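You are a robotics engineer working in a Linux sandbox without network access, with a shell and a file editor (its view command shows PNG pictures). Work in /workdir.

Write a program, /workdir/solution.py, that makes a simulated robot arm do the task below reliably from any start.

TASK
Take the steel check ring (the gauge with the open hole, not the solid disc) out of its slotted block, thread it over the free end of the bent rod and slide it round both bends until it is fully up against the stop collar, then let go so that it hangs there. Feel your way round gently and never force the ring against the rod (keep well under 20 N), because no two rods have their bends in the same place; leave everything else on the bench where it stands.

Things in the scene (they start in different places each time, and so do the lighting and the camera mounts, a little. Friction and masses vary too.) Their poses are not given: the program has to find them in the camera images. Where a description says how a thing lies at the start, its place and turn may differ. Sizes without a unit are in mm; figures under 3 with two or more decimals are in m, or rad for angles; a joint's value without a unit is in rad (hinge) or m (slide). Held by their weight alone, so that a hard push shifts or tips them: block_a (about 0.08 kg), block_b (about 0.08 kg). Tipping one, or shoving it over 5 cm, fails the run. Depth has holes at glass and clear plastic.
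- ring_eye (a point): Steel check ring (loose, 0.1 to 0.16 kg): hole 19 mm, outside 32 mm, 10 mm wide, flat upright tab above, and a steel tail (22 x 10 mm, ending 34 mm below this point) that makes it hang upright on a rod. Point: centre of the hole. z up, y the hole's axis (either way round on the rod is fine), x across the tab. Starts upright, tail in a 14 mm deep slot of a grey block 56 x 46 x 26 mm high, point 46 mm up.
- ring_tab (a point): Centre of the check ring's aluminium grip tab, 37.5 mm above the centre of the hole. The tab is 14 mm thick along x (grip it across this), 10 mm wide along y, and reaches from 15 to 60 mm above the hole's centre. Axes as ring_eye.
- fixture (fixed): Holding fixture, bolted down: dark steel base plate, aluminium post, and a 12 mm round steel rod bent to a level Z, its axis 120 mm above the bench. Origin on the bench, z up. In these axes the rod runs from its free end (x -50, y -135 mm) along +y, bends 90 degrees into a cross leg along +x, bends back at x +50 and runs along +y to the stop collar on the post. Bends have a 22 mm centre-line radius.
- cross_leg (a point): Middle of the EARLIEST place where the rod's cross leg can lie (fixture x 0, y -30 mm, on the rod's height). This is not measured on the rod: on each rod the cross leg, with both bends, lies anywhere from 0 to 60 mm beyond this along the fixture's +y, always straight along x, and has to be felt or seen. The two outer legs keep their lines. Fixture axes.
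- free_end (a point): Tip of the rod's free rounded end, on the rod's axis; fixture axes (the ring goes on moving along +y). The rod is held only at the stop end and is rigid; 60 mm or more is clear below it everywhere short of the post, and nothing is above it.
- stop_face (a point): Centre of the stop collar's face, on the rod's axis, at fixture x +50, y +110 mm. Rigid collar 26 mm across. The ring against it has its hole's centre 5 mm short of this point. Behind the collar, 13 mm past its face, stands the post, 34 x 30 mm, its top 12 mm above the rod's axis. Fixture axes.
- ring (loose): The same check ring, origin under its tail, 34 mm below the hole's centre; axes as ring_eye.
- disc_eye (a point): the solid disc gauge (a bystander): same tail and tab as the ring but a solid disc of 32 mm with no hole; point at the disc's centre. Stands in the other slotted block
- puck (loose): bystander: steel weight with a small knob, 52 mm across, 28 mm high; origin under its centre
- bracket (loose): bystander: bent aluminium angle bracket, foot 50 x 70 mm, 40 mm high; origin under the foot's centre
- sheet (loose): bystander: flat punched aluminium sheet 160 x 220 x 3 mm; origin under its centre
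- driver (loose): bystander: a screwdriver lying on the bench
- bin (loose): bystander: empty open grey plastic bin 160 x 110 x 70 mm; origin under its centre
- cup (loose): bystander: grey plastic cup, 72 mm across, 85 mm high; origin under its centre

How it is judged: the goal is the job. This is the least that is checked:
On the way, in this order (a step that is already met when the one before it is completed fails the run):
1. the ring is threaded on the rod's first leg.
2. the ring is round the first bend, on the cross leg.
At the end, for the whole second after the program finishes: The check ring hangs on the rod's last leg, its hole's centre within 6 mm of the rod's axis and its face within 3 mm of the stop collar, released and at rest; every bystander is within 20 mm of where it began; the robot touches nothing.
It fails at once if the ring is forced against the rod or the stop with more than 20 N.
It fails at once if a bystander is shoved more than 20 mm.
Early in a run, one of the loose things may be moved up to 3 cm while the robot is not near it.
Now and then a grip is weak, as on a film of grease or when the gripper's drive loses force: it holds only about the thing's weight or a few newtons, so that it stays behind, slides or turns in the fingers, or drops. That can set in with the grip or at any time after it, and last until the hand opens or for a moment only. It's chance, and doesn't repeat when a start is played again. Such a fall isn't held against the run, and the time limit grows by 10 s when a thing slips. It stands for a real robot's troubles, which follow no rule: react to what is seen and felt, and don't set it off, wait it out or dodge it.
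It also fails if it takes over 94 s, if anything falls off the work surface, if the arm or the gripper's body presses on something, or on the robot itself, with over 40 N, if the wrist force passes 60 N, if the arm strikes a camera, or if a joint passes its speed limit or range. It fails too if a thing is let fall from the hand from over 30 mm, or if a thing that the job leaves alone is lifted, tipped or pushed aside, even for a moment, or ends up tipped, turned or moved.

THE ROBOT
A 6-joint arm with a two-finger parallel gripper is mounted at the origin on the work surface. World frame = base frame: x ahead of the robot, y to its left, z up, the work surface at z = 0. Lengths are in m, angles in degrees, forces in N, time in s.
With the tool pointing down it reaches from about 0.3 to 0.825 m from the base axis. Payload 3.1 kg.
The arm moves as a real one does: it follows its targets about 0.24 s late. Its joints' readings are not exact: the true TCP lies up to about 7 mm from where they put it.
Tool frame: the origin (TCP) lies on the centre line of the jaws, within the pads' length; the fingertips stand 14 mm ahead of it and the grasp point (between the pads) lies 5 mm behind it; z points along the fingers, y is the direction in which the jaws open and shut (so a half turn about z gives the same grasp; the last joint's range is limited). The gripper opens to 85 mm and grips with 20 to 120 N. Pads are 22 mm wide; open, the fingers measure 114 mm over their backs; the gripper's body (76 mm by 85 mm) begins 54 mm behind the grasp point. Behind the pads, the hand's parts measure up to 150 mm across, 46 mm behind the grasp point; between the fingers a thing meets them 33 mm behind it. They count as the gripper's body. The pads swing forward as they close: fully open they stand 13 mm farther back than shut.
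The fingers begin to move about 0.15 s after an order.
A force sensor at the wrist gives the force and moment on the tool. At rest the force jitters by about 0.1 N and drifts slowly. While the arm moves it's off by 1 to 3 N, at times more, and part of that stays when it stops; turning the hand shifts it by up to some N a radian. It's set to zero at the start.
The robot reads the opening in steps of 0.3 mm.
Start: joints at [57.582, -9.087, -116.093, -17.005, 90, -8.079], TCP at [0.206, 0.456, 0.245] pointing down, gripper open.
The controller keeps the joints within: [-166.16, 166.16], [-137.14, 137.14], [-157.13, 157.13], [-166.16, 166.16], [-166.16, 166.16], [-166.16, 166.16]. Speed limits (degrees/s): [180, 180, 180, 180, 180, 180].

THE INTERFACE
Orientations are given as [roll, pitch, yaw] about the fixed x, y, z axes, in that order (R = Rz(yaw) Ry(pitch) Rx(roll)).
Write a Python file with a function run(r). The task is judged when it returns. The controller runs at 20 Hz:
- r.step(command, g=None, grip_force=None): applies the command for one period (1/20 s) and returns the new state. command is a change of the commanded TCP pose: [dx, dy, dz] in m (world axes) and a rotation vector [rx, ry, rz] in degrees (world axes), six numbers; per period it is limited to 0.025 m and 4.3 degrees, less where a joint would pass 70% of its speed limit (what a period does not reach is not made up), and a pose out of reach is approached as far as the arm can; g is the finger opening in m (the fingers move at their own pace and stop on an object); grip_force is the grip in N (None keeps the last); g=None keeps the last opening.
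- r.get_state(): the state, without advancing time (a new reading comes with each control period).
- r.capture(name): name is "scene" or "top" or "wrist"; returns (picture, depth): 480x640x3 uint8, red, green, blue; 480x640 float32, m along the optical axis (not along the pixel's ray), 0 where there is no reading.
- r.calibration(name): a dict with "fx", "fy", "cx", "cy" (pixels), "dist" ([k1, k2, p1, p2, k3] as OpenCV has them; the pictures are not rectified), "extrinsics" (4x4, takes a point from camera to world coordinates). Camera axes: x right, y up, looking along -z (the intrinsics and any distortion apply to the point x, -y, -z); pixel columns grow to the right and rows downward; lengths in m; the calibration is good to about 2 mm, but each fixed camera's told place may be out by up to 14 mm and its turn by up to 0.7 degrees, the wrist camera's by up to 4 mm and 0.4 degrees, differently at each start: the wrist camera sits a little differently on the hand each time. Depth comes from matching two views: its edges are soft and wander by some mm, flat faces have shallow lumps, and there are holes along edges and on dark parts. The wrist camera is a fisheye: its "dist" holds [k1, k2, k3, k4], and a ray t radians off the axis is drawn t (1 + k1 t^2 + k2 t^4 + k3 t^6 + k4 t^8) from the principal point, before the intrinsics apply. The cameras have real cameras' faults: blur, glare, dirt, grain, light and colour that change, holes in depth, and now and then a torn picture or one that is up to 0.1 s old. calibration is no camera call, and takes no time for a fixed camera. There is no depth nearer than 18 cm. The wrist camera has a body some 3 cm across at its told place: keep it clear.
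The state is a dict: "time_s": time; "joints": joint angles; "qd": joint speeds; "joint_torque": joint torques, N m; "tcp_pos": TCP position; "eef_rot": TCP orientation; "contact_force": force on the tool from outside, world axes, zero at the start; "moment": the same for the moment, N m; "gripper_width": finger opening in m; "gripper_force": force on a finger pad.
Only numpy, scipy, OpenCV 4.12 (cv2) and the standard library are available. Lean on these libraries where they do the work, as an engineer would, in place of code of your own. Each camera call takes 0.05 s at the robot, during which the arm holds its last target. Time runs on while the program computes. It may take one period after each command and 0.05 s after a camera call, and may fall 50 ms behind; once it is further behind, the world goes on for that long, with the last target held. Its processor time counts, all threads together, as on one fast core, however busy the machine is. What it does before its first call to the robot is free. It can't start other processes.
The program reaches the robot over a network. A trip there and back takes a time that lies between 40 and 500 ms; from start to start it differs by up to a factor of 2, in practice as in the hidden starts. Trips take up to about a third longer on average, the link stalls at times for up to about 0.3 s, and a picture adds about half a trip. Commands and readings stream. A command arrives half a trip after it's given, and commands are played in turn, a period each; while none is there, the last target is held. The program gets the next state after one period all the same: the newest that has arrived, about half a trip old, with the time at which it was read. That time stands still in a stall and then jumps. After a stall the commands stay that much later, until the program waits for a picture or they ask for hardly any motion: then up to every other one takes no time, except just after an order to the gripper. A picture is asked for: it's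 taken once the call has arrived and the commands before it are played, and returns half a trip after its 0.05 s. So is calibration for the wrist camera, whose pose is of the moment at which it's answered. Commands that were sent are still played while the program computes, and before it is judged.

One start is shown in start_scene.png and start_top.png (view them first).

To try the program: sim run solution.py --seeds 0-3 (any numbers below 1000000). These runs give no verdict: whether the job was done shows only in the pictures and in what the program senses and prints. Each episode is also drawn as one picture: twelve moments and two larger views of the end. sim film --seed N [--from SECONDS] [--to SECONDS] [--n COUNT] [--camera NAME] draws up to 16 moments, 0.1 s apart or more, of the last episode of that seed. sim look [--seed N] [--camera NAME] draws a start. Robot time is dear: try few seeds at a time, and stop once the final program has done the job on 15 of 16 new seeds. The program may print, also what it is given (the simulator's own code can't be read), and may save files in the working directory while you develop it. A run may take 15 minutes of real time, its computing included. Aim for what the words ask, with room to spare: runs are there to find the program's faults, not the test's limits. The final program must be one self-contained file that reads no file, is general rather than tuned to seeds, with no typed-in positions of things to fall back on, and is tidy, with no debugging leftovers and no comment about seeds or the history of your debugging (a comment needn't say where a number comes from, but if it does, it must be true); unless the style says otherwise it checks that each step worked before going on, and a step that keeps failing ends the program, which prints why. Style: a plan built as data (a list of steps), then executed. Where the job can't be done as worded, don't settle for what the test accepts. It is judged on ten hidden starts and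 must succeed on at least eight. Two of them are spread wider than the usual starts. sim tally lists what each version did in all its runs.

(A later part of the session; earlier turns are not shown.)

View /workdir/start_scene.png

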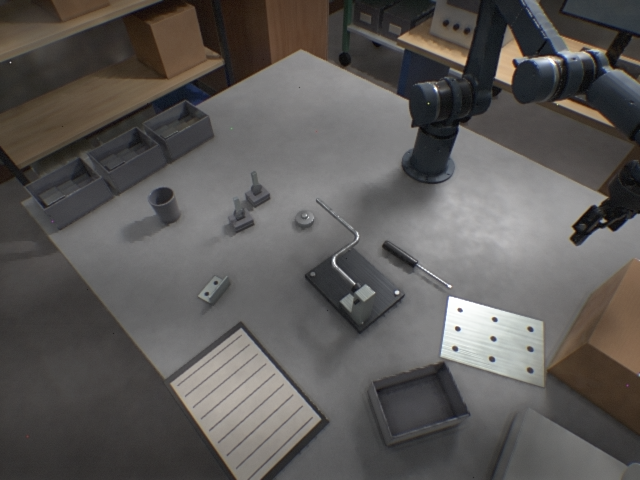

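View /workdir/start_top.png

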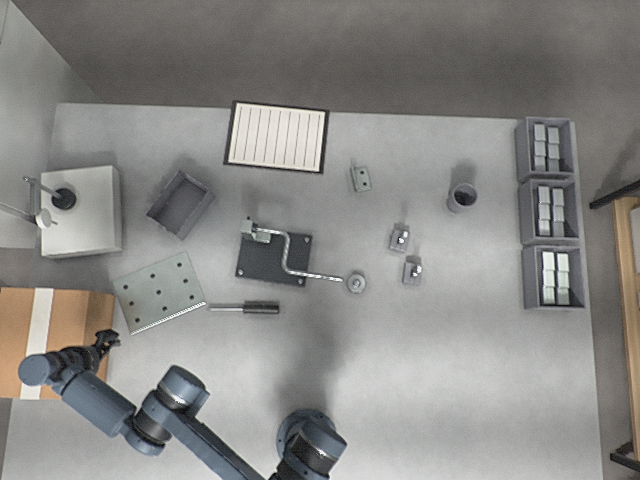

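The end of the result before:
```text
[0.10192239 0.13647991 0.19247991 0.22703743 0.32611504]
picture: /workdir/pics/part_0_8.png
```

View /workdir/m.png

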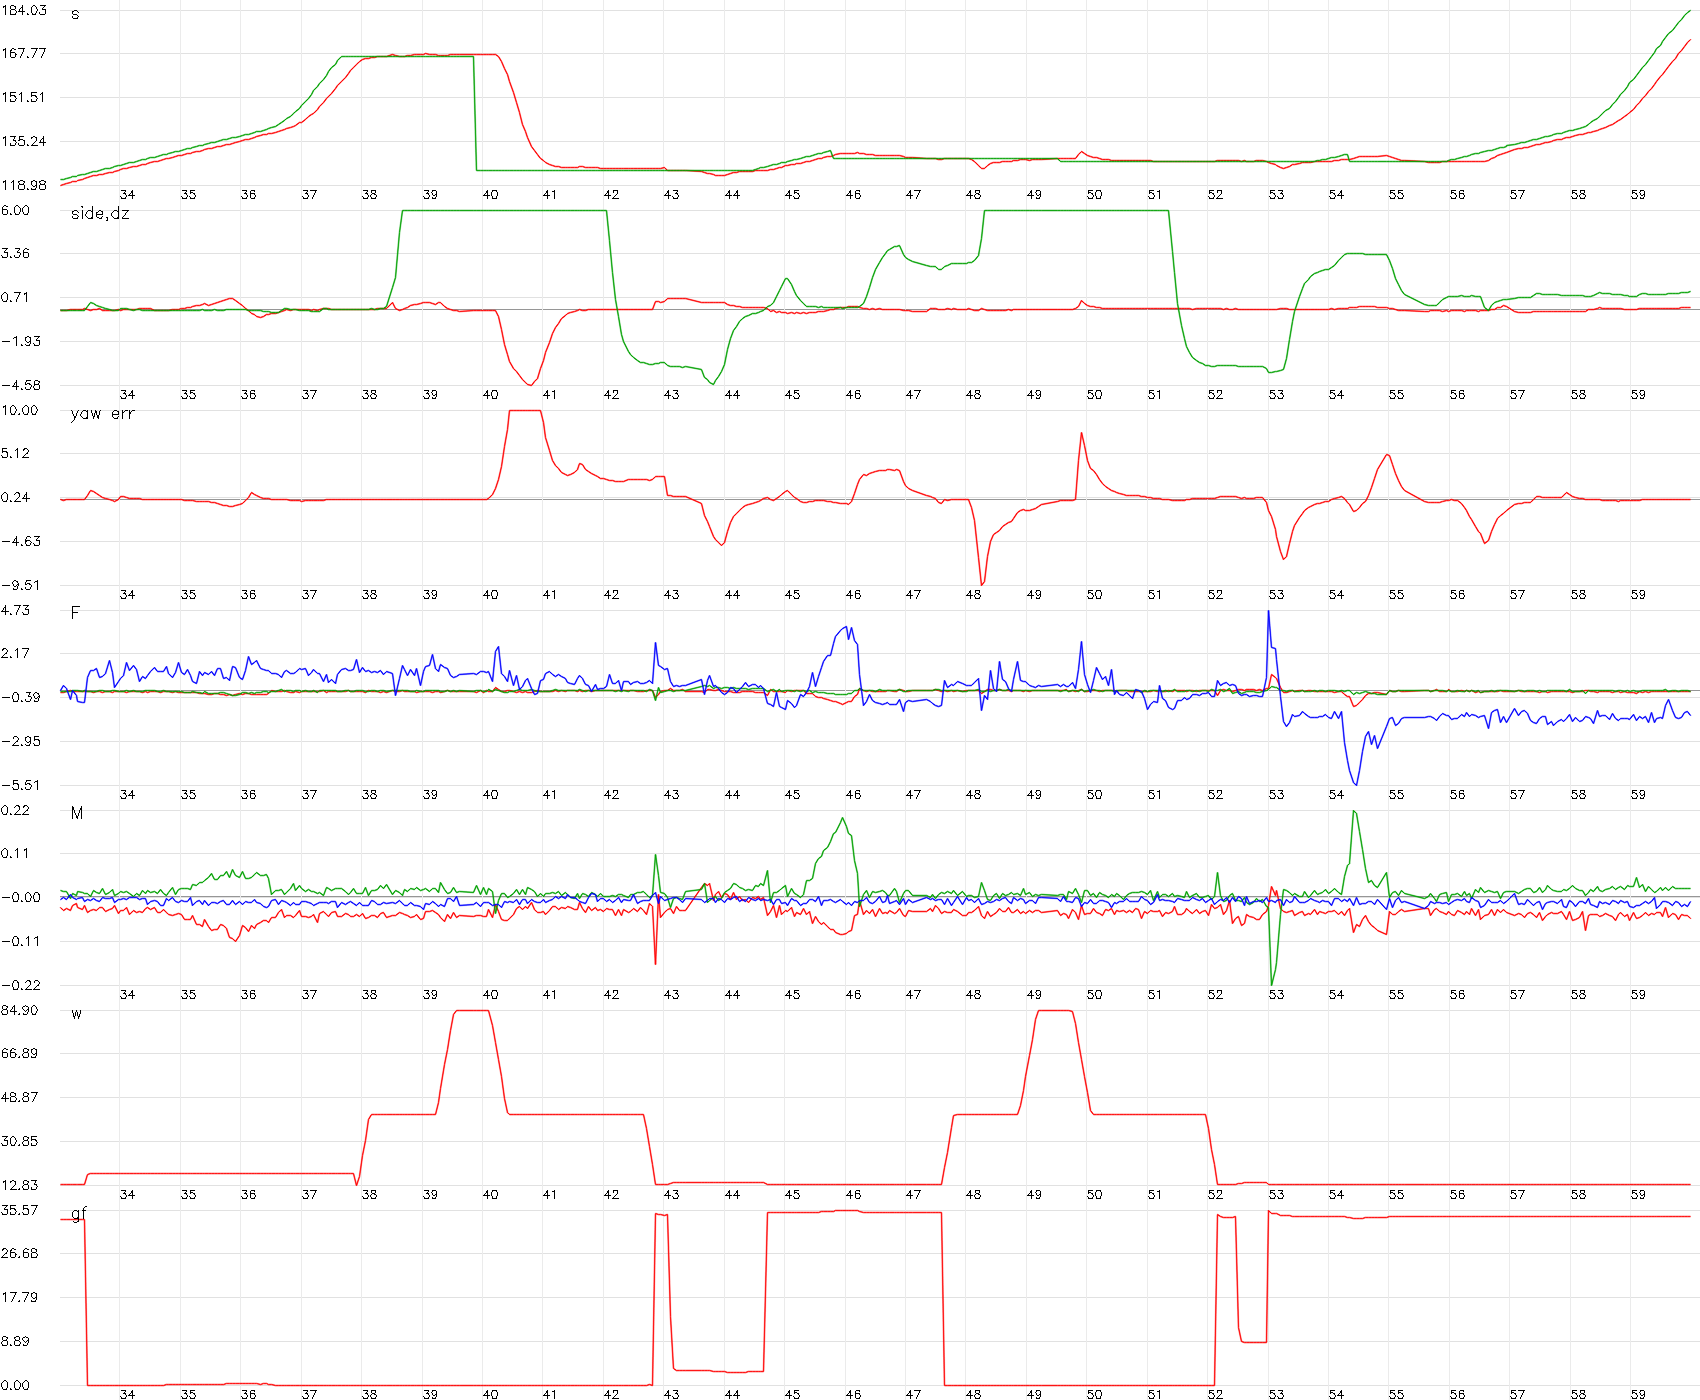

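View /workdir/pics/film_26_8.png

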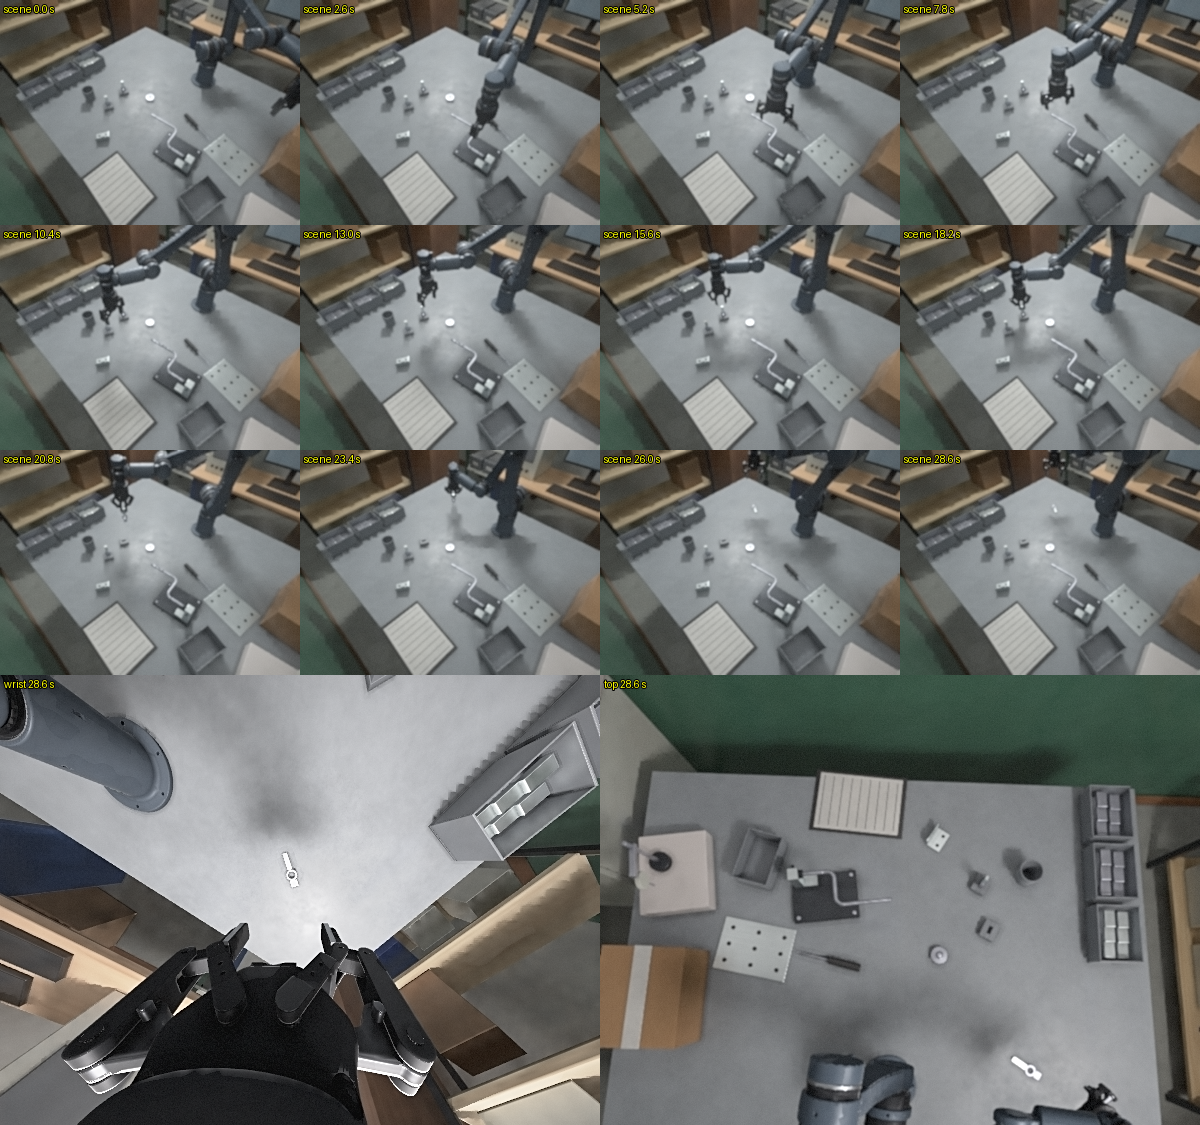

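```bash
cd /workdir; python3 - <<'E'
s=open('solution.py').read()
def rep(a,b):
    global s
    assert s.count(a)==1,(s.count(a),a); s=s.replace(a,b)
def span(a,b,new):
    global s
    i=s.index(a);j=s.index(b,i);s=s[:i]+new+s[j:]
span("    def points_near(self","def clusters(",'''    def near(self, centre, radius):
        """Pixels within a radius, in plan, without the smeared ones along depth edges."""
        kernel = np.ones((3, 3), np.uint8)
        farthest = cv2.dilate(self.depth, kernel)
        nearest = cv2.erode(np.where(self.depth > 0, self.depth, np.float32(9)), kernel)
        smeared = (self.depth - nearest > 0.006) & (farthest - self.depth > 0.006)
        within = np.hypot(self.grid[..., 0] - centre[0], self.grid[..., 1] - centre[1]) < radius
        return within & (self.depth > 0) & ~smeared

    def points_near(self, centre, radius):
        return self.grid[self.near(centre, radius)].astype(float)

    def things(self):
        """Points on whatever stands on the bench, apart from the hand's own outline."""
        raised = self.near(self.eye, 0.33) & (self.grid[..., 2] > self.floor + 0.005)
        raised = cv2.morphologyEx(raised.astype(np.uint8), cv2.MORPH_OPEN, np.ones((3, 3), np.uint8)) > 0
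        return self.grid[raised & (self.grid[..., 2] < self.floor + POST_TOP + 0.02)].astype(float)


''')
rep("PLAY = 0.0035\n","PLAY, RING_WEIGHT = 0.0035, 1.3\n")
rep('''    def look(self):
        self.settle()
''','''    def look(self, within=0.0006):
        self.settle(within)
''')
rep('''            view = self.robot.look()
            points = view.points_near(view.tcp, 0.09)''','''            view = self.robot.look(0.003)
            points = view.points_near(view.tcp, 0.09)''')
rep('''        robot.settle(0.001)
        robot.grip(0.0)
''','''        robot.settle(0.001)
        if norm(robot.force()) < FELT:
            robot.tare()
        robot.grip(0.0)
        robot.zero[2, 0] -= RING_WEIGHT
''')
rep('''        if not seen or abs(seen.centre[2] - GRIP_ABOVE) > 0.003:
            self.let_go()
            raise StepFailed("the ring did not come up with the hand")''','''        if not seen or abs(seen.centre[2] - GRIP_ABOVE) > 0.003 or robot.state["gripper_force"] < GRIP_FORCE / 3:
            self.let_go()
            raise StepFailed("the grip does not hold the ring")''')
span("    def give_way(self):","    def hanging_ring(self):",'''    def give_way(self):
        """Stop and check the grip. If the rod still presses, centre the hole on it: it lies along the force."""
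        robot = self.robot
        self.check_grip()
        robot.wait(0.25)
        force, hole = robot.force(4), robot.state["tcp_pos"] + robot.axes() @ self.held.centre
        point, yaw = self.rod.at(self.s)
        resistance = -force @ heading(yaw)
        across = force + resistance * heading(yaw)
        if norm(across) > FELT / 2:
            away = across / norm(across)
            strayed = (hole - point - self.offset) @ away
            self.offset = self.offset + away * np.clip(strayed + 0.7 * PLAY, 0, PLAY)
        if resistance > max(norm(across), FELT / 2):
            self.s -= 0.006
        self.centre_on_rod()

    def centre_on_rod(self):
        """Go to the ring's place on the rod. Joint friction can leave it pressed on: then lead it off first."""
        robot = self.robot
        robot.move(self.pose_on_rod(self.s), speed=0.015)
        robot.settle(timeout=1.0)
        force = robot.force()
        if norm(force) > 1.5 * FELT:
            robot.move(robot.shifted(0.007 * force / norm(force)), speed=0.005, stop=lambda: robot.force() @ force < FELT * norm(force))
            robot.move(self.pose_on_rod(self.s))
            robot.settle(timeout=1.0)

    def seat(self):
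        """Feel for the collar, lower the ring towards the rod there, and let go."""
        robot, along = self.robot, heading(self.rod.at(self.rod.length)[1])
        touch = robot.creep(along, 0.0045, TOUCH_SPEED, 0.8)
        overrun = 0.0 if touch is None else (robot.target[:3] - touch) @ along
        robot.move(robot.shifted(-overrun * along - up(PLAY / 2)), speed=0.006)
        robot.settle(0.001, 0.8)
        self.let_go()

''')
rep('''        self.take(point - up(PLAY), yaw + self.half_turn)
        self.robot.move(self.pose_on_rod(self.s), speed=0.01)
        self.robot.settle()
''','''        self.take(point + self.offset - up(PLAY), yaw + self.half_turn)
        self.centre_on_rod()
''')
rep("abs(edge_error) < 0.002","abs(edge_error) < 0.005")
rep("        if gap > 0.0016:","        if gap > (0.0016 if self.robot.state[\"time_s\"] < LAST_RETRY_S else 0.003):")
rep("FELT = 2.0 ","LAST_RETRY_S = 80.0     # after this there is no time to improve a gap that is already small\nFELT = 2.0 ")
rep("TRIES = 3","TRIES = 4")
open('solution.py','w').write(s)
E
cat > vt.py <<'E'
from ve import *
D=load(sys.argv[1]);im=np.full((900,900,3),255,np.uint8)
for k,c in zip(range(2,9),[(0,0,255),(0,160,0),(255,0,0),(0,160,200),(200,0,200),(0,0,0),(99,99,99)]):
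    if k in(5,6,7) and 0:continue
    try:P=view(D,k).things()
    except Exception as e:continue
    ij=np.c_[850-P[:,0]*1000,450-P[:,1]*1000].astype(int).clip(0,899);im[ij[:,0],ij[:,1]]=c
    if k==5:break
cv2.imwrite('m.png',im)
E
python3 vt.py 3001090
```

View /workdir/m.png

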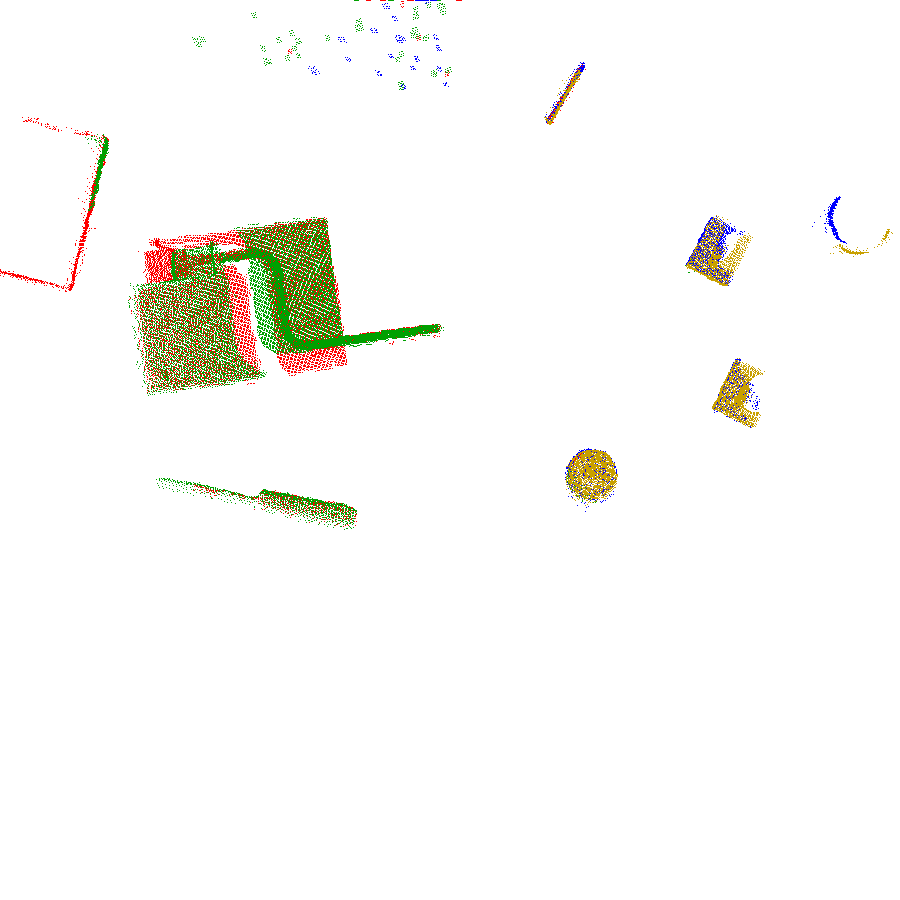

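```bash
cd /workdir; python3 - <<'E'
s=open('solution.py').read()
def rep(a,b):
    global s
    assert s.count(a)==1,(s.count(a),a); s=s.replace(a,b)
def span(a,b,new):
    global s
    i=s.index(a);j=s.index(b,i);s=s[:i]+new+s[j:]
rep('''        self.bench_views = []       # the bench before the ring was taken
''','''        self.bench_views = []       # (view, the ring's centre in it or None), from before the ring was taken
''')
rep("        self.bench_views = views[1:]\n","        self.bench_views = views[1:]\n")
rep("# (view, the ring's centre in it or None), from before the ring was taken","# the bench before the ring was taken\n        self.bench = None           # points on the other things in those views")
span("        before = np.vstack([view.things()","        for ahead, sideways",'''        if self.bench is None:
            things = np.vstack([view.things()[::2] for view in self.bench_views])
            self.bench = things[ring_distance((things - self.ring.centre) @ self.ring.axes) > 0.006]
        known, seen = cKDTree(self.bench), []
''')
rep("np.vstack([before, *seen])","np.vstack([self.bench, *seen])")
rep('''        robot.learn_bias()
        ring = standing''','''        robot.learn_bias()
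        self.bench_views.append(view)
        ring = standing''')
open('solution.py','w').write(s)
E
F='fit_ring ((array(\[ *-\?[0-9]\.'
(cat solution.py devtail.py f_off.py; echo "OFF=[-.003,-.003,-.002]") > dev.py; sim run dev.py --seeds 6 | grep -v "$F"
cat solution.py devtail.py f_lose.py > dev.py; sim run dev.py --seeds 7 | grep -v "$F"
cat solution.py devtail.py f_drop.py > dev.py; sim run dev.py --seeds 8
```

```text
seed 6: ran (55.39 s, 0.18 s of it while the program computed)
  peaks (forces smoothed over 0.04 s; joint_speed as a share of its limit): {'wrist_N': 9.19, 'joint_speed': 0.46}
  printed:
      0.0 s  survey: ok
           fit_rod (array([554.06,  74.49, -93.08,  58.72]), array([ 0.99, -1.16,  7.46]), [np.float64(-0.7), np.float64(-0.58), np.float64(-0.64)])
      9.1 s  measure rod: ok
           fit_ring ((array([ 549.7 , -206.37,   45.39]), array([ 0., -0.,  1.]), 98), 832, 851)
           hole_depth 9.9
     10.8 s  find ring: ok
           fit_ring ((array([ 550.14, -206.94,   45.41]), array([-0.  ,  0.01,  1.  ]), 99), 725, 762)
     16.4 s  pick: ok
     20.1 s  carry: ok
           fit_ring ((array([10.2 ,  0.91, 48.89]), array([ 0.,  0., -1.]), 180), 395, 615)
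     24.7 s  thread: the ring slipped in the fingers
           fit_ring ((array([493.29, -19.5 , 116.12]), array([0.06, 0.01, 1.  ]), 85), 415, 435)
     32.0 s  take ring on rod: ok
           fit_ring ((array([10.04,  1.25, 48.29]), array([-0.,  0., -1.]), 180), 380, 554)
     34.2 s  thread: the ring slipped in the fingers
           fit_ring ((array([498.78,  14.53, 116.18]), array([-0.09,  0.02,  1.  ]), 85), 438, 451)
     40.5 s  take ring on rod: ok
           fit_ring ((array([24.02, -0.87, 48.2 ]), array([-0.99,  0.  , -0.14]), 180), 304, 571)
     42.5 s  thread: the ring slipped in the fingers
           fit_ring ((array([499.59,  26.92, 115.95]), array([-0.13,  0.05,  0.99]), 85), 447, 473)
     50.8 s  take ring on rod: ok
     53.9 s  thread: the ring slipped in the fingers
    Giving up: 'thread' failed 4 times.
    key 3019153
seed 6 drawn, picture: /workdir/pics/film_27_6.png
1 run
seed 7: ran (69.03 s, 0.17 s of it while the program computed)
  peaks (forces smoothed over 0.04 s; joint_speed as a share of its limit): {'wrist_N': 4.93, 'joint_speed': 0.45}
  printed:
      0.0 s  survey: ok
           fit_rod (array([ 487.57,  200.78, -172.4 ,   18.92]), array([ 0.89,  1.09, 11.77]), [np.float64(-0.86), np.float64(-0.96), np.float64(-0.96)])
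      8.8 s  measure rod: ok
           fit_ring ((array([ 524.96, -242.53,   44.2 ]), array([0., 0., 1.]), 102), 785, 811)
           hole_depth 8.9
     11.0 s  find ring: ok
           fit_ring ((array([ 525.34, -242.69,   44.12]), array([-0.  ,  0.01,  1.  ]), 103), 727, 758)
     16.7 s  pick: ok
     21.1 s  carry: ok
     27.9 s  thread: ok
     36.4 s  first bend: the ring slipped out of the fingers
           fit_ring ((array([445.83, 194.34, 114.47]), array([-0.05,  0.11,  0.99]), 16), 437, 461)
     43.4 s  take ring on rod: ok
     43.4 s  thread: ok
     49.2 s  first bend: ok
     60.0 s  second bend: ok
     61.5 s  last stretch: ok
           creep None
     66.4 s  seat: ok
           fit_ring ((array([556.33, 297.23, 114.23]), array([-0.01, -0.02,  1.  ]), 80), 362, 375)
    The ring hangs -0.5 mm from the collar, as the camera sees it.
     67.6 s  check result: ok
    key 2589641
seed 7 drawn, picture: /workdir/pics/film_28_7.png
1 run
seed 8: ran (87.77 s, 0.37 s of it while the program computed)
  peaks (forces smoothed over 0.04 s; joint_speed as a share of its limit): {'wrist_N': 17.47, 'joint_speed': 0.46}
  printed:
      0.1 s  survey: ok
           fit_rod (array([553.  , 148.36, 136.06,  51.4 ]), array([2.  , 1.42, 2.92]), [np.float64(-2.97), np.float64(-2.72), np.float64(-2.72)])
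      9.3 s  measure rod: ok
           fit_ring ((array([ 598.82, -269.56,   43.19]), array([-0., -0.,  1.]), 64), 781, 868)
           hole_depth -0.6
           fit_ring ((array([ 456.45, -295.54,   43.7 ]), array([-0., -0.,  1.]), 64), 807, 839)
           hole_depth 9.7
     13.2 s  find ring: ok
           fit_ring ((array([ 456.33, -295.18,   43.48]), array([0.  , 0.01, 1.  ]), 65), 718, 750)
           fit_ring ((array([ 0.1 , -0.3 , 47.72]), array([ 0.,  0., -1.]), 180), 638, 707)
     18.8 s  pick: ok
    drop took 4.75
     23.6 s  carry: test drop
           fit_ring ((array([ 492.45, -158.15,    2.25]), array([-0.88, -0.47, -0.  ]), 208), 855, 894)
     25.6 s  find fallen ring: ok
           plan_standing (array([ 455.34, -177.82,   14.91,   27.93,   37.88]), array([ 466.65, -171.82,   73.16,   27.93,  -52.31]))
           creep (array([-113.35, -299.59,  -21.74]), array([-1.93,  0.27,  2.48]))
           creep (array([-164.09, -318.32,   46.93]), array([0.04, 0.68, 2.99]))
     39.5 s  stand ring up: ok
           fit_ring ((array([ 454.73, -176.34,   31.51]), array([0.01, 0.  , 1.  ]), 26), 729, 752)
           fit_ring ((array([-0.61, -0.42, 47.49]), array([-0.01,  0.  , -1.  ]), 180), 509, 557)
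     46.1 s  pick: ok
           fit_ring ((array([-0.95, -0.05, 47.52]), array([ 0.,  0., -1.]), 180), 680, 803)
     50.9 s  carry: ok
           fit_ring ((array([-0.87, -0.24, 47.89]), array([-0.01,  0.  , -1.  ]), 180), 352, 394)
     58.8 s  thread: ok
           fit_ring ((array([-1.32, -0.97, 47.87]), array([ 0.01,  0.  , -1.  ]), 180), 380, 435)
     68.9 s  first bend: ok
           fit_ring ((array([-1.08, -0.12, 47.73]), array([-0.,  0., -1.]), 180), 386, 442)
     78.5 s  second bend: ok
     80.0 s  last stretch: ok
           creep (array([ 50.66, 104.11, 119.84]), array([ 0.21, -0.91, -0.35]))
     85.3 s  seat: ok
           fit_ring ((array([590.79, 258.24, 113.37]), array([0.01, 0.01, 1.  ]), 98), 368, 392)
    The ring hangs -0.2 mm from the collar, as the camera sees it.
     86.3 s  check result: ok
    key 3001090
seed 8 drawn, picture: /workdir/pics/film_29_8.png
1 run
```

```bash
cd /workdir; python3 - <<'E'
s=open('solution.py').read()
def rep(a,b):
    global s
    assert s.count(a)==1,(s.count(a),a); s=s.replace(a,b)
def span(a,b,new):
    global s
    i=s.index(a);j=s.index(b,i);s=s[:i]+new+s[j:]
rep('''def fit_ring(points, guesses, turns):
    """Best fit of the ring's surface to the points, turning only about the named axes of the ring.
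''','''def fit_ring(points, eye, guesses, turns):
    """Best fit of the ring's surface to points seen from the eye, turning only about the named ring axes.
''')
span("    def refine(ring, cloud, scale):","        fit = least_squares(misfit, np.zeros(3",'''    def refine(ring, cloud, scale):
        free_space = cloud + 0.004 * (eye - cloud) / norm(eye - cloud)[:, None]

        def misfit(q):
            centre, axes = moved(ring, q)
            hidden = np.minimum(ring_distance((free_space - centre) @ axes), 0)
            return np.r_[ring_distance((cloud - centre) @ axes), hidden, 0.002 * q[3:]]

''')
rep('fit_ring(points, guesses, "xz")','fit_ring(points, view.eye, guesses, "xz")')
rep('fit_ring(group, guesses, "xyz")','fit_ring(group, eye, guesses, "xyz")')
rep('def fallen_ring(points):','def fallen_ring(points, eye):')
rep("view.floor + 0.113])","view.floor + 0.113], view.eye)")
rep('fit_ring(local, guesses, "x")','fit_ring(local, self.robot.mount[:3, 3], guesses, "x")')
rep('fit_ring(points, [upright','fit_ring(points, view.eye, [upright')
rep('''            s, side = self.rod.nearest(points)
            height = points[:, 2] - self.rod.origin[2]
''','''            s, side = self.rod.nearest(points - self.offset)
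            height = points[:, 2] - self.rod.origin[2] - self.offset[2]
''')
rep("on_ring.sum() > 100 and on_ring.mean() > 0.6 and","on_ring.sum() > 150 and on_ring.mean() > 0.45 and")
open('solution.py','w').write(s)
E
cat > vh.py <<'E'
from ve import *
import time
for key in sys.argv[1:]:
  D=load(key);j=Job.__new__(Job);j.rod=Rod(*D['rod']);j.offset=np.zeros(3)
  for k,S in enumerate(D['shots']):
    if S[0]!='wrist' or abs(S[2]['gripper_width']-.014)>.003:continue
    v=view(D,k)
    class R:
        mount=D['mount']
        def holds_tab(s):return True
        def look(s,w):return v
    j.robot=R();j.held=GOOD_GRIP;t=time.time();h=j.see_held_ring();print(key,round(S[2]['time_s'],1),h and (h.centre*1e3,round(lean(h),3)),round(time.time()-t,2))
E
OMP_NUM_THREADS=1 python3 vh.py 3019153 2589641 | sed 's/np.float64//g'; python3 vl.py 58 68 2589641
```

View /workdir/m.png

View /workdir/pics/film_29_8.png

```text
3019153 16.3 (array([ 0.61, -0.21, 47.9 ]), (-0.001)) 0.07
3019153 19.6 (array([ 0.7 , -0.14, 47.92]), (0.007)) 0.07
3019153 24.6 (array([ 0.61,  0.3 , 48.38]), (-0.021)) 0.06
3019153 34.1 (array([ 0.58,  1.14, 47.55]), (-0.027)) 0.06
3019153 42.2 (array([-1.87,  1.93, 50.2 ]), (-0.233)) 0.06
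3019153 42.5 (array([-1.9 ,  1.36, 50.33]), (-0.229)) 0.08
3019153 53.9 (array([-1.48,  1.24, 47.62]), (-0.048)) 0.07
2589641 16.6 (array([ 0.66, -0.06, 47.84]), (0.01)) 0.07
2589641 20.9 (array([ 0.58,  0.15, 47.76]), (0.012)) 0.06
2589641 27.8 (array([ 0.56,  0.3 , 48.16]), (0.026)) 0.06
2589641 49.2 (array([-1.44, -1.07, 48.97]), (0.015)) 0.06
2589641 59.9 (array([-1.46, -0.24, 49.16]), (0.013)) 0.05
[0.10192265 0.13648017 0.19248017 0.22703769 0.32611504]
```

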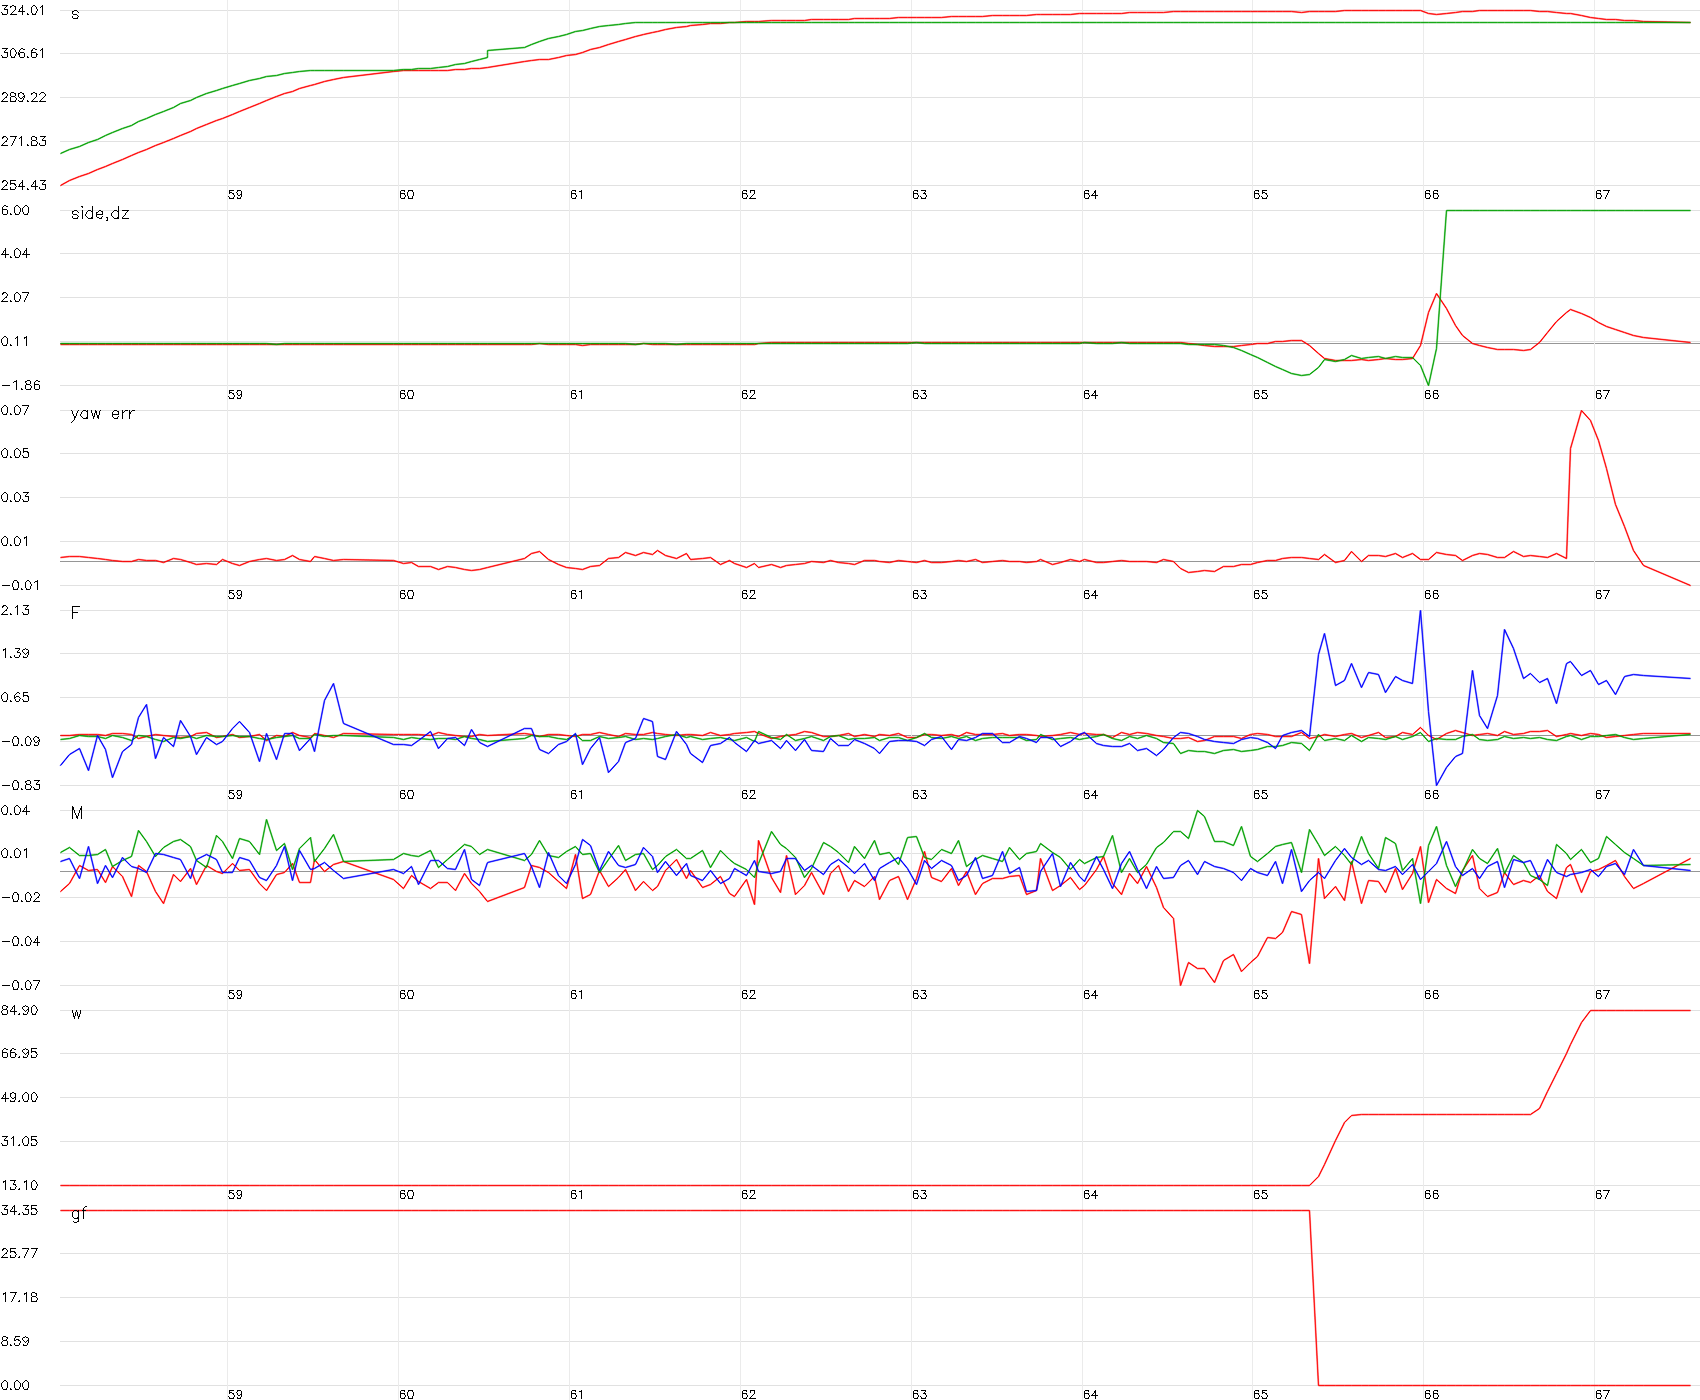

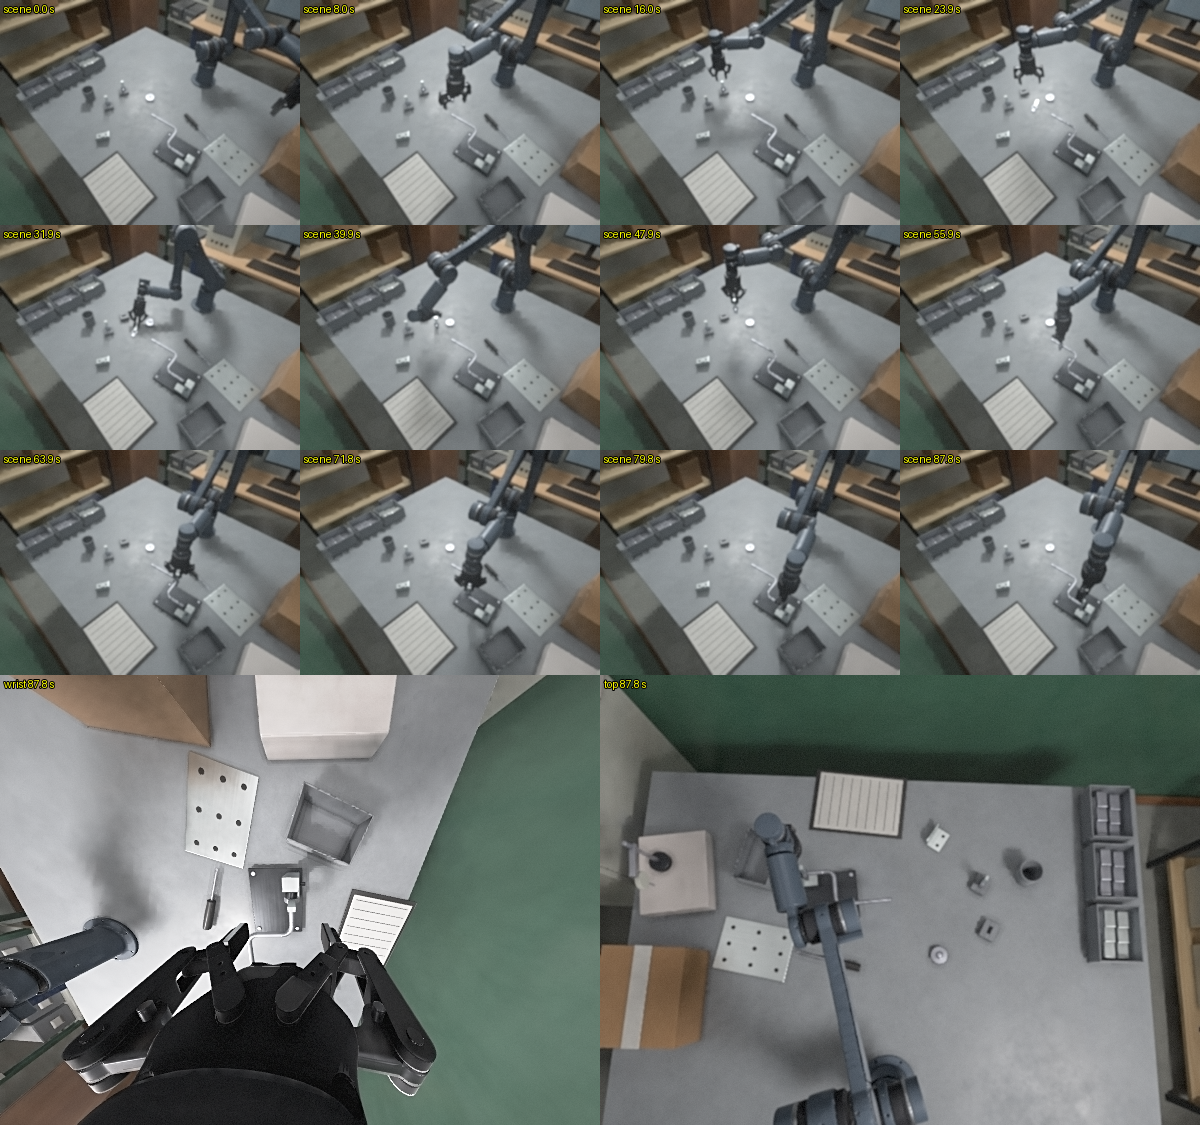

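```bash
cd /workdir; python3 - <<'E'
s=open('solution.py').read()
def rep(a,b):
    global s
    assert s.count(a)==1,(s.count(a),a); s=s.replace(a,b)
def span(a,b,new):
    global s
    i=s.index(a);j=s.index(b,i);s=s[:i]+new+s[j:]
rep("- np.radians(6)","- np.radians(4)")
span("    def survey(self):","    def measure_rod",'''    def note_gauges(self, points):
        for place in rough_gauges(points):
            by_post = self.rod and norm(place - self.rod.at(self.rod.length)[0][:2]) < 0.07
            if not by_post and all(norm(place - known) > 0.045 for known in self.places):
                self.places.append(place)

    def survey(self):
        if self.bench_views:
            self.robot.travel(start_pose(), SURVEY_Z)
        self.rod, self.places = None, []
        for camera in ("top", "scene"):
            points = fixed_cloud(self.r, camera)
            self.rod = self.rod or rough_rod(points)
            self.note_gauges(points)
            if self.rod and len(self.places) >= 2:
                break
        if not self.rod:
            raise StepFailed("the fixed cameras do not show the rod")

''')
rep('''        self.rod, mount_error = fit_rod(views, rod)
        self.bench_views = views[1:]
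''','''            if len(self.places) < 2:
                self.note_gauges(views[-1].points_near(views[-1].eye, 0.4) - up(views[-1].floor))
        self.bench_views = views[1:]
        self.rod, mount_error = fit_rod(views, rod)
''')
rep('''                if not gauge:
                    break
''','''                if not gauge:
                    yaw -= 0.4
                    continue
''')
rep('''"""The ring's pose in tool axes, or None if it is not in the hand."""''','''"""The ring's pose in tool axes, or None if the hand is empty or the pictures do not show it."""''')
span("    def pick(self):","    # -- a ring that has fallen",'''    def pick(self):
        """Grip the standing ring and lift it a little, not yet out of its slot, to see that it comes along."""
        robot = self.robot
        robot.opening = WIDE
        robot.move(pose_over(self.ring.centre + up(LOOK_ABOVE), nearest_half_turn(hole_yaw(self.ring), robot.target[3])))
        for _ in range(2):
            view = robot.look()
            ring = standing_gauge(view, self.ring.centre, self.ring.centre[2] - view.floor)
            if ring and norm(ring.centre - self.ring.centre) < 0.04:
                break
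        else:
            raise StepFailed("the ring is no longer standing there", "find fallen ring")
        robot.learn_bias()
        self.ring = ring
        self.bench_views.append(view)
        self.take(ring.centre + GRIP_ABOVE * (ring.axes[:, 2] - up(1)), nearest_half_turn(hole_yaw(ring), robot.target[3]))
        robot.move(robot.shifted(up(0.009)), speed=0.03)
        self.held = self.see_held_ring() or GOOD_GRIP
        slid = abs(self.held.centre[2] - GRIP_ABOVE) > 0.003
        if slid or not robot.holds_tab() or robot.state["gripper_force"] < GRIP_FORCE / 3:
            self.let_go()
            raise StepFailed("the grip does not hold the ring")

    def carry(self):
        robot = self.robot
        self.s = -LEAD_IN

        def dropped():
            return not robot.holds_tab()

        clear_z = self.rod.origin[2] + CARRY_Z + GRIP_ABOVE
        if (robot.move(robot.shifted(up(0.010)), speed=0.05, stop=dropped)
                and robot.travel(self.pose_on_rod(self.s), clear_z, speed=0.28, stop=dropped)):
            self.held = self.see_held_ring() or self.held
            robot.move(self.pose_on_rod(self.s))
            robot.settle()
            robot.tare()
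        if dropped():
            stayed_behind = norm(robot.state["tcp_pos"][:2] - self.ring.centre[:2]) < 0.02
            raise StepFailed("the ring slipped out of the fingers", "pick" if stayed_behind else "find fallen ring")

''')
rep("yaw + wrap(2 * (hole_yaw(gauge) - yaw)) / 2","nearest_half_turn(hole_yaw(gauge), yaw)")
rep('''def turn(axis, angle):''','''def nearest_half_turn(yaw, reference):
    """The yaw or its opposite, whichever is nearer to the reference."""
    return reference + wrap(2 * (yaw - reference)) / 2


def turn(axis, angle):''')
span("    def check_grip(self):","    def slide(",'''    def check_grip(self):
        """A ring that has moved in the fingers is allowed for until it is on the rod, and there taken again."""
        seen, threaded = self.see_ring_on_way(), self.s > 2 * HALF_WIDTH
        moved = seen and (differ(seen, self.held, 0.0025, 0.07) or differ(seen, GOOD_GRIP, 0.007, 0.15))
        if not self.robot.holds_tab() or (threaded and moved):
            raise StepFailed("the ring slipped in the fingers", "take ring on rod")
        if seen and not threaded:
            self.held = seen

    def see_ring_on_way(self):
        return self.see_held_ring() if self.s < self.rod.length - COLLAR_SHADOW else None

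''')
rep('''        touch = robot.creep(along, 0.0045, TOUCH_SPEED, 0.8)
''','''        touch = robot.creep(along, 0.007, TOUCH_SPEED, 0.35)
        if touch is not None:       # press a little, but not so far that a weak grip lets the ring turn
            touch = robot.creep(along, 0.001, TOUCH_SPEED, 0.9)
''')
rep('''        self.centre_on_rod()

    def check_result''','''        self.centre_on_rod()
        seen = self.see_ring_on_way()
        if seen and differ(seen, GOOD_GRIP, 0.003, 0.1):
            raise StepFailed("the new grip did not hold the ring")
        if seen:
            self.held = Ring(seen.centre, GOOD_GRIP.axes)
            self.s = self.rod.nearest(self.robot.target[:3] + hand_axes(self.robot.target) @ seen.centre - self.offset)[0]

    def check_result''')
open('solution.py','w').write(s)
E
F='fit_ring\|hole_depth'
cat solution.py devtail.py > dev.py; sim run dev.py --seeds 9-14 | grep -v "$F" | sed 's/np.float64//g'
```

```text
seed 9: ran (59.53 s, 0.33 s of it while the program computed)
  peaks (forces smoothed over 0.04 s; joint_speed as a share of its limit): {'wrist_N': 6.38, 'joint_speed': 0.45}
  printed:
      0.0 s  survey: ok
           fit_rod (array([521.55, 143.31, 133.6 ,  43.09]), array([ 0.85, -1.54,  5.05]), [(-1.55), (-1.54), (-1.33)])
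      9.1 s  measure rod: ok
     12.7 s  find ring: ok
     18.6 s  pick: ok
     23.1 s  carry: ok
     30.7 s  thread: ok
     40.8 s  first bend: ok
     50.6 s  second bend: ok
     52.1 s  last stretch: ok
           creep (array([ 50.19, 104.29, 119.89]), array([-0.01, -0.43,  0.04]))
           creep None
     57.2 s  seat: ok
    The ring hangs -0.0 mm from the collar, as the camera sees it.
     58.1 s  check result: ok
    key 2837636
seed 10: ran (57.13 s, 0.27 s of it while the program computed)
  peaks (forces smoothed over 0.04 s; joint_speed as a share of its limit): {'wrist_N': 6.37, 'joint_speed': 0.46}
  printed:
      0.0 s  survey: ok
           fit_rod (array([ 502.79,   20.93, -213.24,   31.08]), array([3.16, 2.55, 6.84]), [(-4.66), (-4.51), (-4.42)])
      9.4 s  measure rod: ok
     11.1 s  find ring: ok
     16.7 s  pick: ok
     20.4 s  carry: ok
     27.6 s  thread: ok
     37.7 s  first bend: ok
     47.9 s  second bend: ok
     49.4 s  last stretch: ok
           creep (array([ 50.22, 104.82, 119.8 ]), array([-0.18, -0.38,  0.04]))
           creep None
     54.8 s  seat: ok
    The ring hangs -0.4 mm from the collar, as the camera sees it.
     55.7 s  check result: ok
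    key 3057461
seed 11: ran (65.65 s, 0.32 s of it while the program computed)
  peaks (forces smoothed over 0.04 s; joint_speed as a share of its limit): {'wrist_N': 6.36, 'joint_speed': 0.44}
  printed:
      0.0 s  survey: ok
           fit_rod (array([ 527.23,  148.46, -281.92,    8.79]), array([ 4.15, -0.93,  4.65]), [(-4.77), (-4.68), (-4.43)])
      9.0 s  measure rod: ok
     17.3 s  find ring: ok
     22.8 s  pick: ok
     28.7 s  carry: ok
     35.2 s  thread: ok
     45.2 s  first bend: ok
     56.4 s  second bend: ok
     57.9 s  last stretch: ok
           creep (array([ 50.5 , 104.67, 119.81]), array([-0.16, -0.39, -0.02]))
           creep None
     63.2 s  seat: ok
    The ring hangs 0.4 mm from the collar, as the camera sees it.
     64.2 s  check result: ok
    key 2709318
seed 12: ran (57.73 s, 0.26 s of it while the program computed)
  peaks (forces smoothed over 0.04 s; joint_speed as a share of its limit): {'wrist_N': 6.52, 'joint_speed': 0.46}
  printed:
      0.0 s  survey: ok
           fit_rod (array([473.73, 148.98,  80.72,  44.9 ]), array([0.1 , 0.3 , 3.94]), [(-2.62), (-2.69), (-2.66)])
      8.7 s  measure rod: ok
     10.7 s  find ring: ok
     15.9 s  pick: ok
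     21.9 s  carry: ok
     29.7 s  thread: ok
     39.9 s  first bend: ok
     49.7 s  second bend: ok
     51.2 s  last stretch: ok
           creep (array([ 50.32, 102.82, 119.99]), array([-0.01, -0.5 ,  0.08]))
           creep None
     55.4 s  seat: ok
    The ring hangs 0.7 mm from the collar, as the camera sees it.
     56.3 s  check result: ok
    key 2837056
seed 13: ran (58.72 s, 0.25 s of it while the program computed)
  peaks (forces smoothed over 0.04 s; joint_speed as a share of its limit): {'wrist_N': 6.03, 'joint_speed': 0.43}
  printed:
      0.0 s  survey: ok
           fit_rod (array([ 557.91,   67.81, -150.85,    5.19]), array([ 0.64, -1.52,  2.86]), [(-0.76), (-0.89), (-0.98)])
      9.2 s  measure rod: ok
     12.6 s  find ring: ok
     18.5 s  pick: ok
     22.2 s  carry: ok
     28.5 s  thread: ok
     38.5 s  first bend: ok
     49.7 s  second bend: ok
     51.2 s  last stretch: ok
           creep (array([ 50.11, 105.06, 120.04]), array([-0.11, -0.37, -0.1 ]))
           creep None
     56.4 s  seat: ok
    The ring hangs 0.3 mm from the collar, as the camera sees it.
     57.3 s  check result: ok
    key 3025039
seed 14: ran (56.62 s, 0.23 s of it while the program computed)
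  peaks (forces smoothed over 0.04 s; joint_speed as a share of its limit): {'wrist_N': 5.34, 'joint_speed': 0.47}
  printed:
      0.0 s  survey: ok
           fit_rod (array([ 482.86,   -0.05, -160.32,   54.94]), array([ 2.57, -0.76,  3.69]), [(-2.4), (-2.29), (-2.09)])
      9.3 s  measure rod: ok
     10.9 s  find ring: ok
     16.6 s  pick: ok
     20.1 s  carry: ok
     28.2 s  thread: ok
     38.4 s  first bend: ok
     47.8 s  second bend: ok
     49.3 s  last stretch: ok
           creep (array([ 50.2 , 104.51, 119.79]), array([-0.14, -0.46, -0.2 ]))
           creep (array([ 50.41, 104.63, 119.8 ]), array([-0.09, -1.11, -0.3 ]))
     54.3 s  seat: ok
    The ring hangs 0.0 mm from the collar, as the camera sees it.
     55.2 s  check result: ok
    key 2983138
seed 9 drawn, picture: /workdir/pics/film_35_9.png
seed 10 drawn, picture: /workdir/pics/film_35_10.png
seed 11 drawn, picture: /workdir/pics/film_35_11.png
seed 12 drawn, picture: /workdir/pics/film_35_12.png
seed 13 drawn, picture: /workdir/pics/film_35_13.png
seed 14 drawn, picture: /workdir/pics/film_35_14.png
6 run
```

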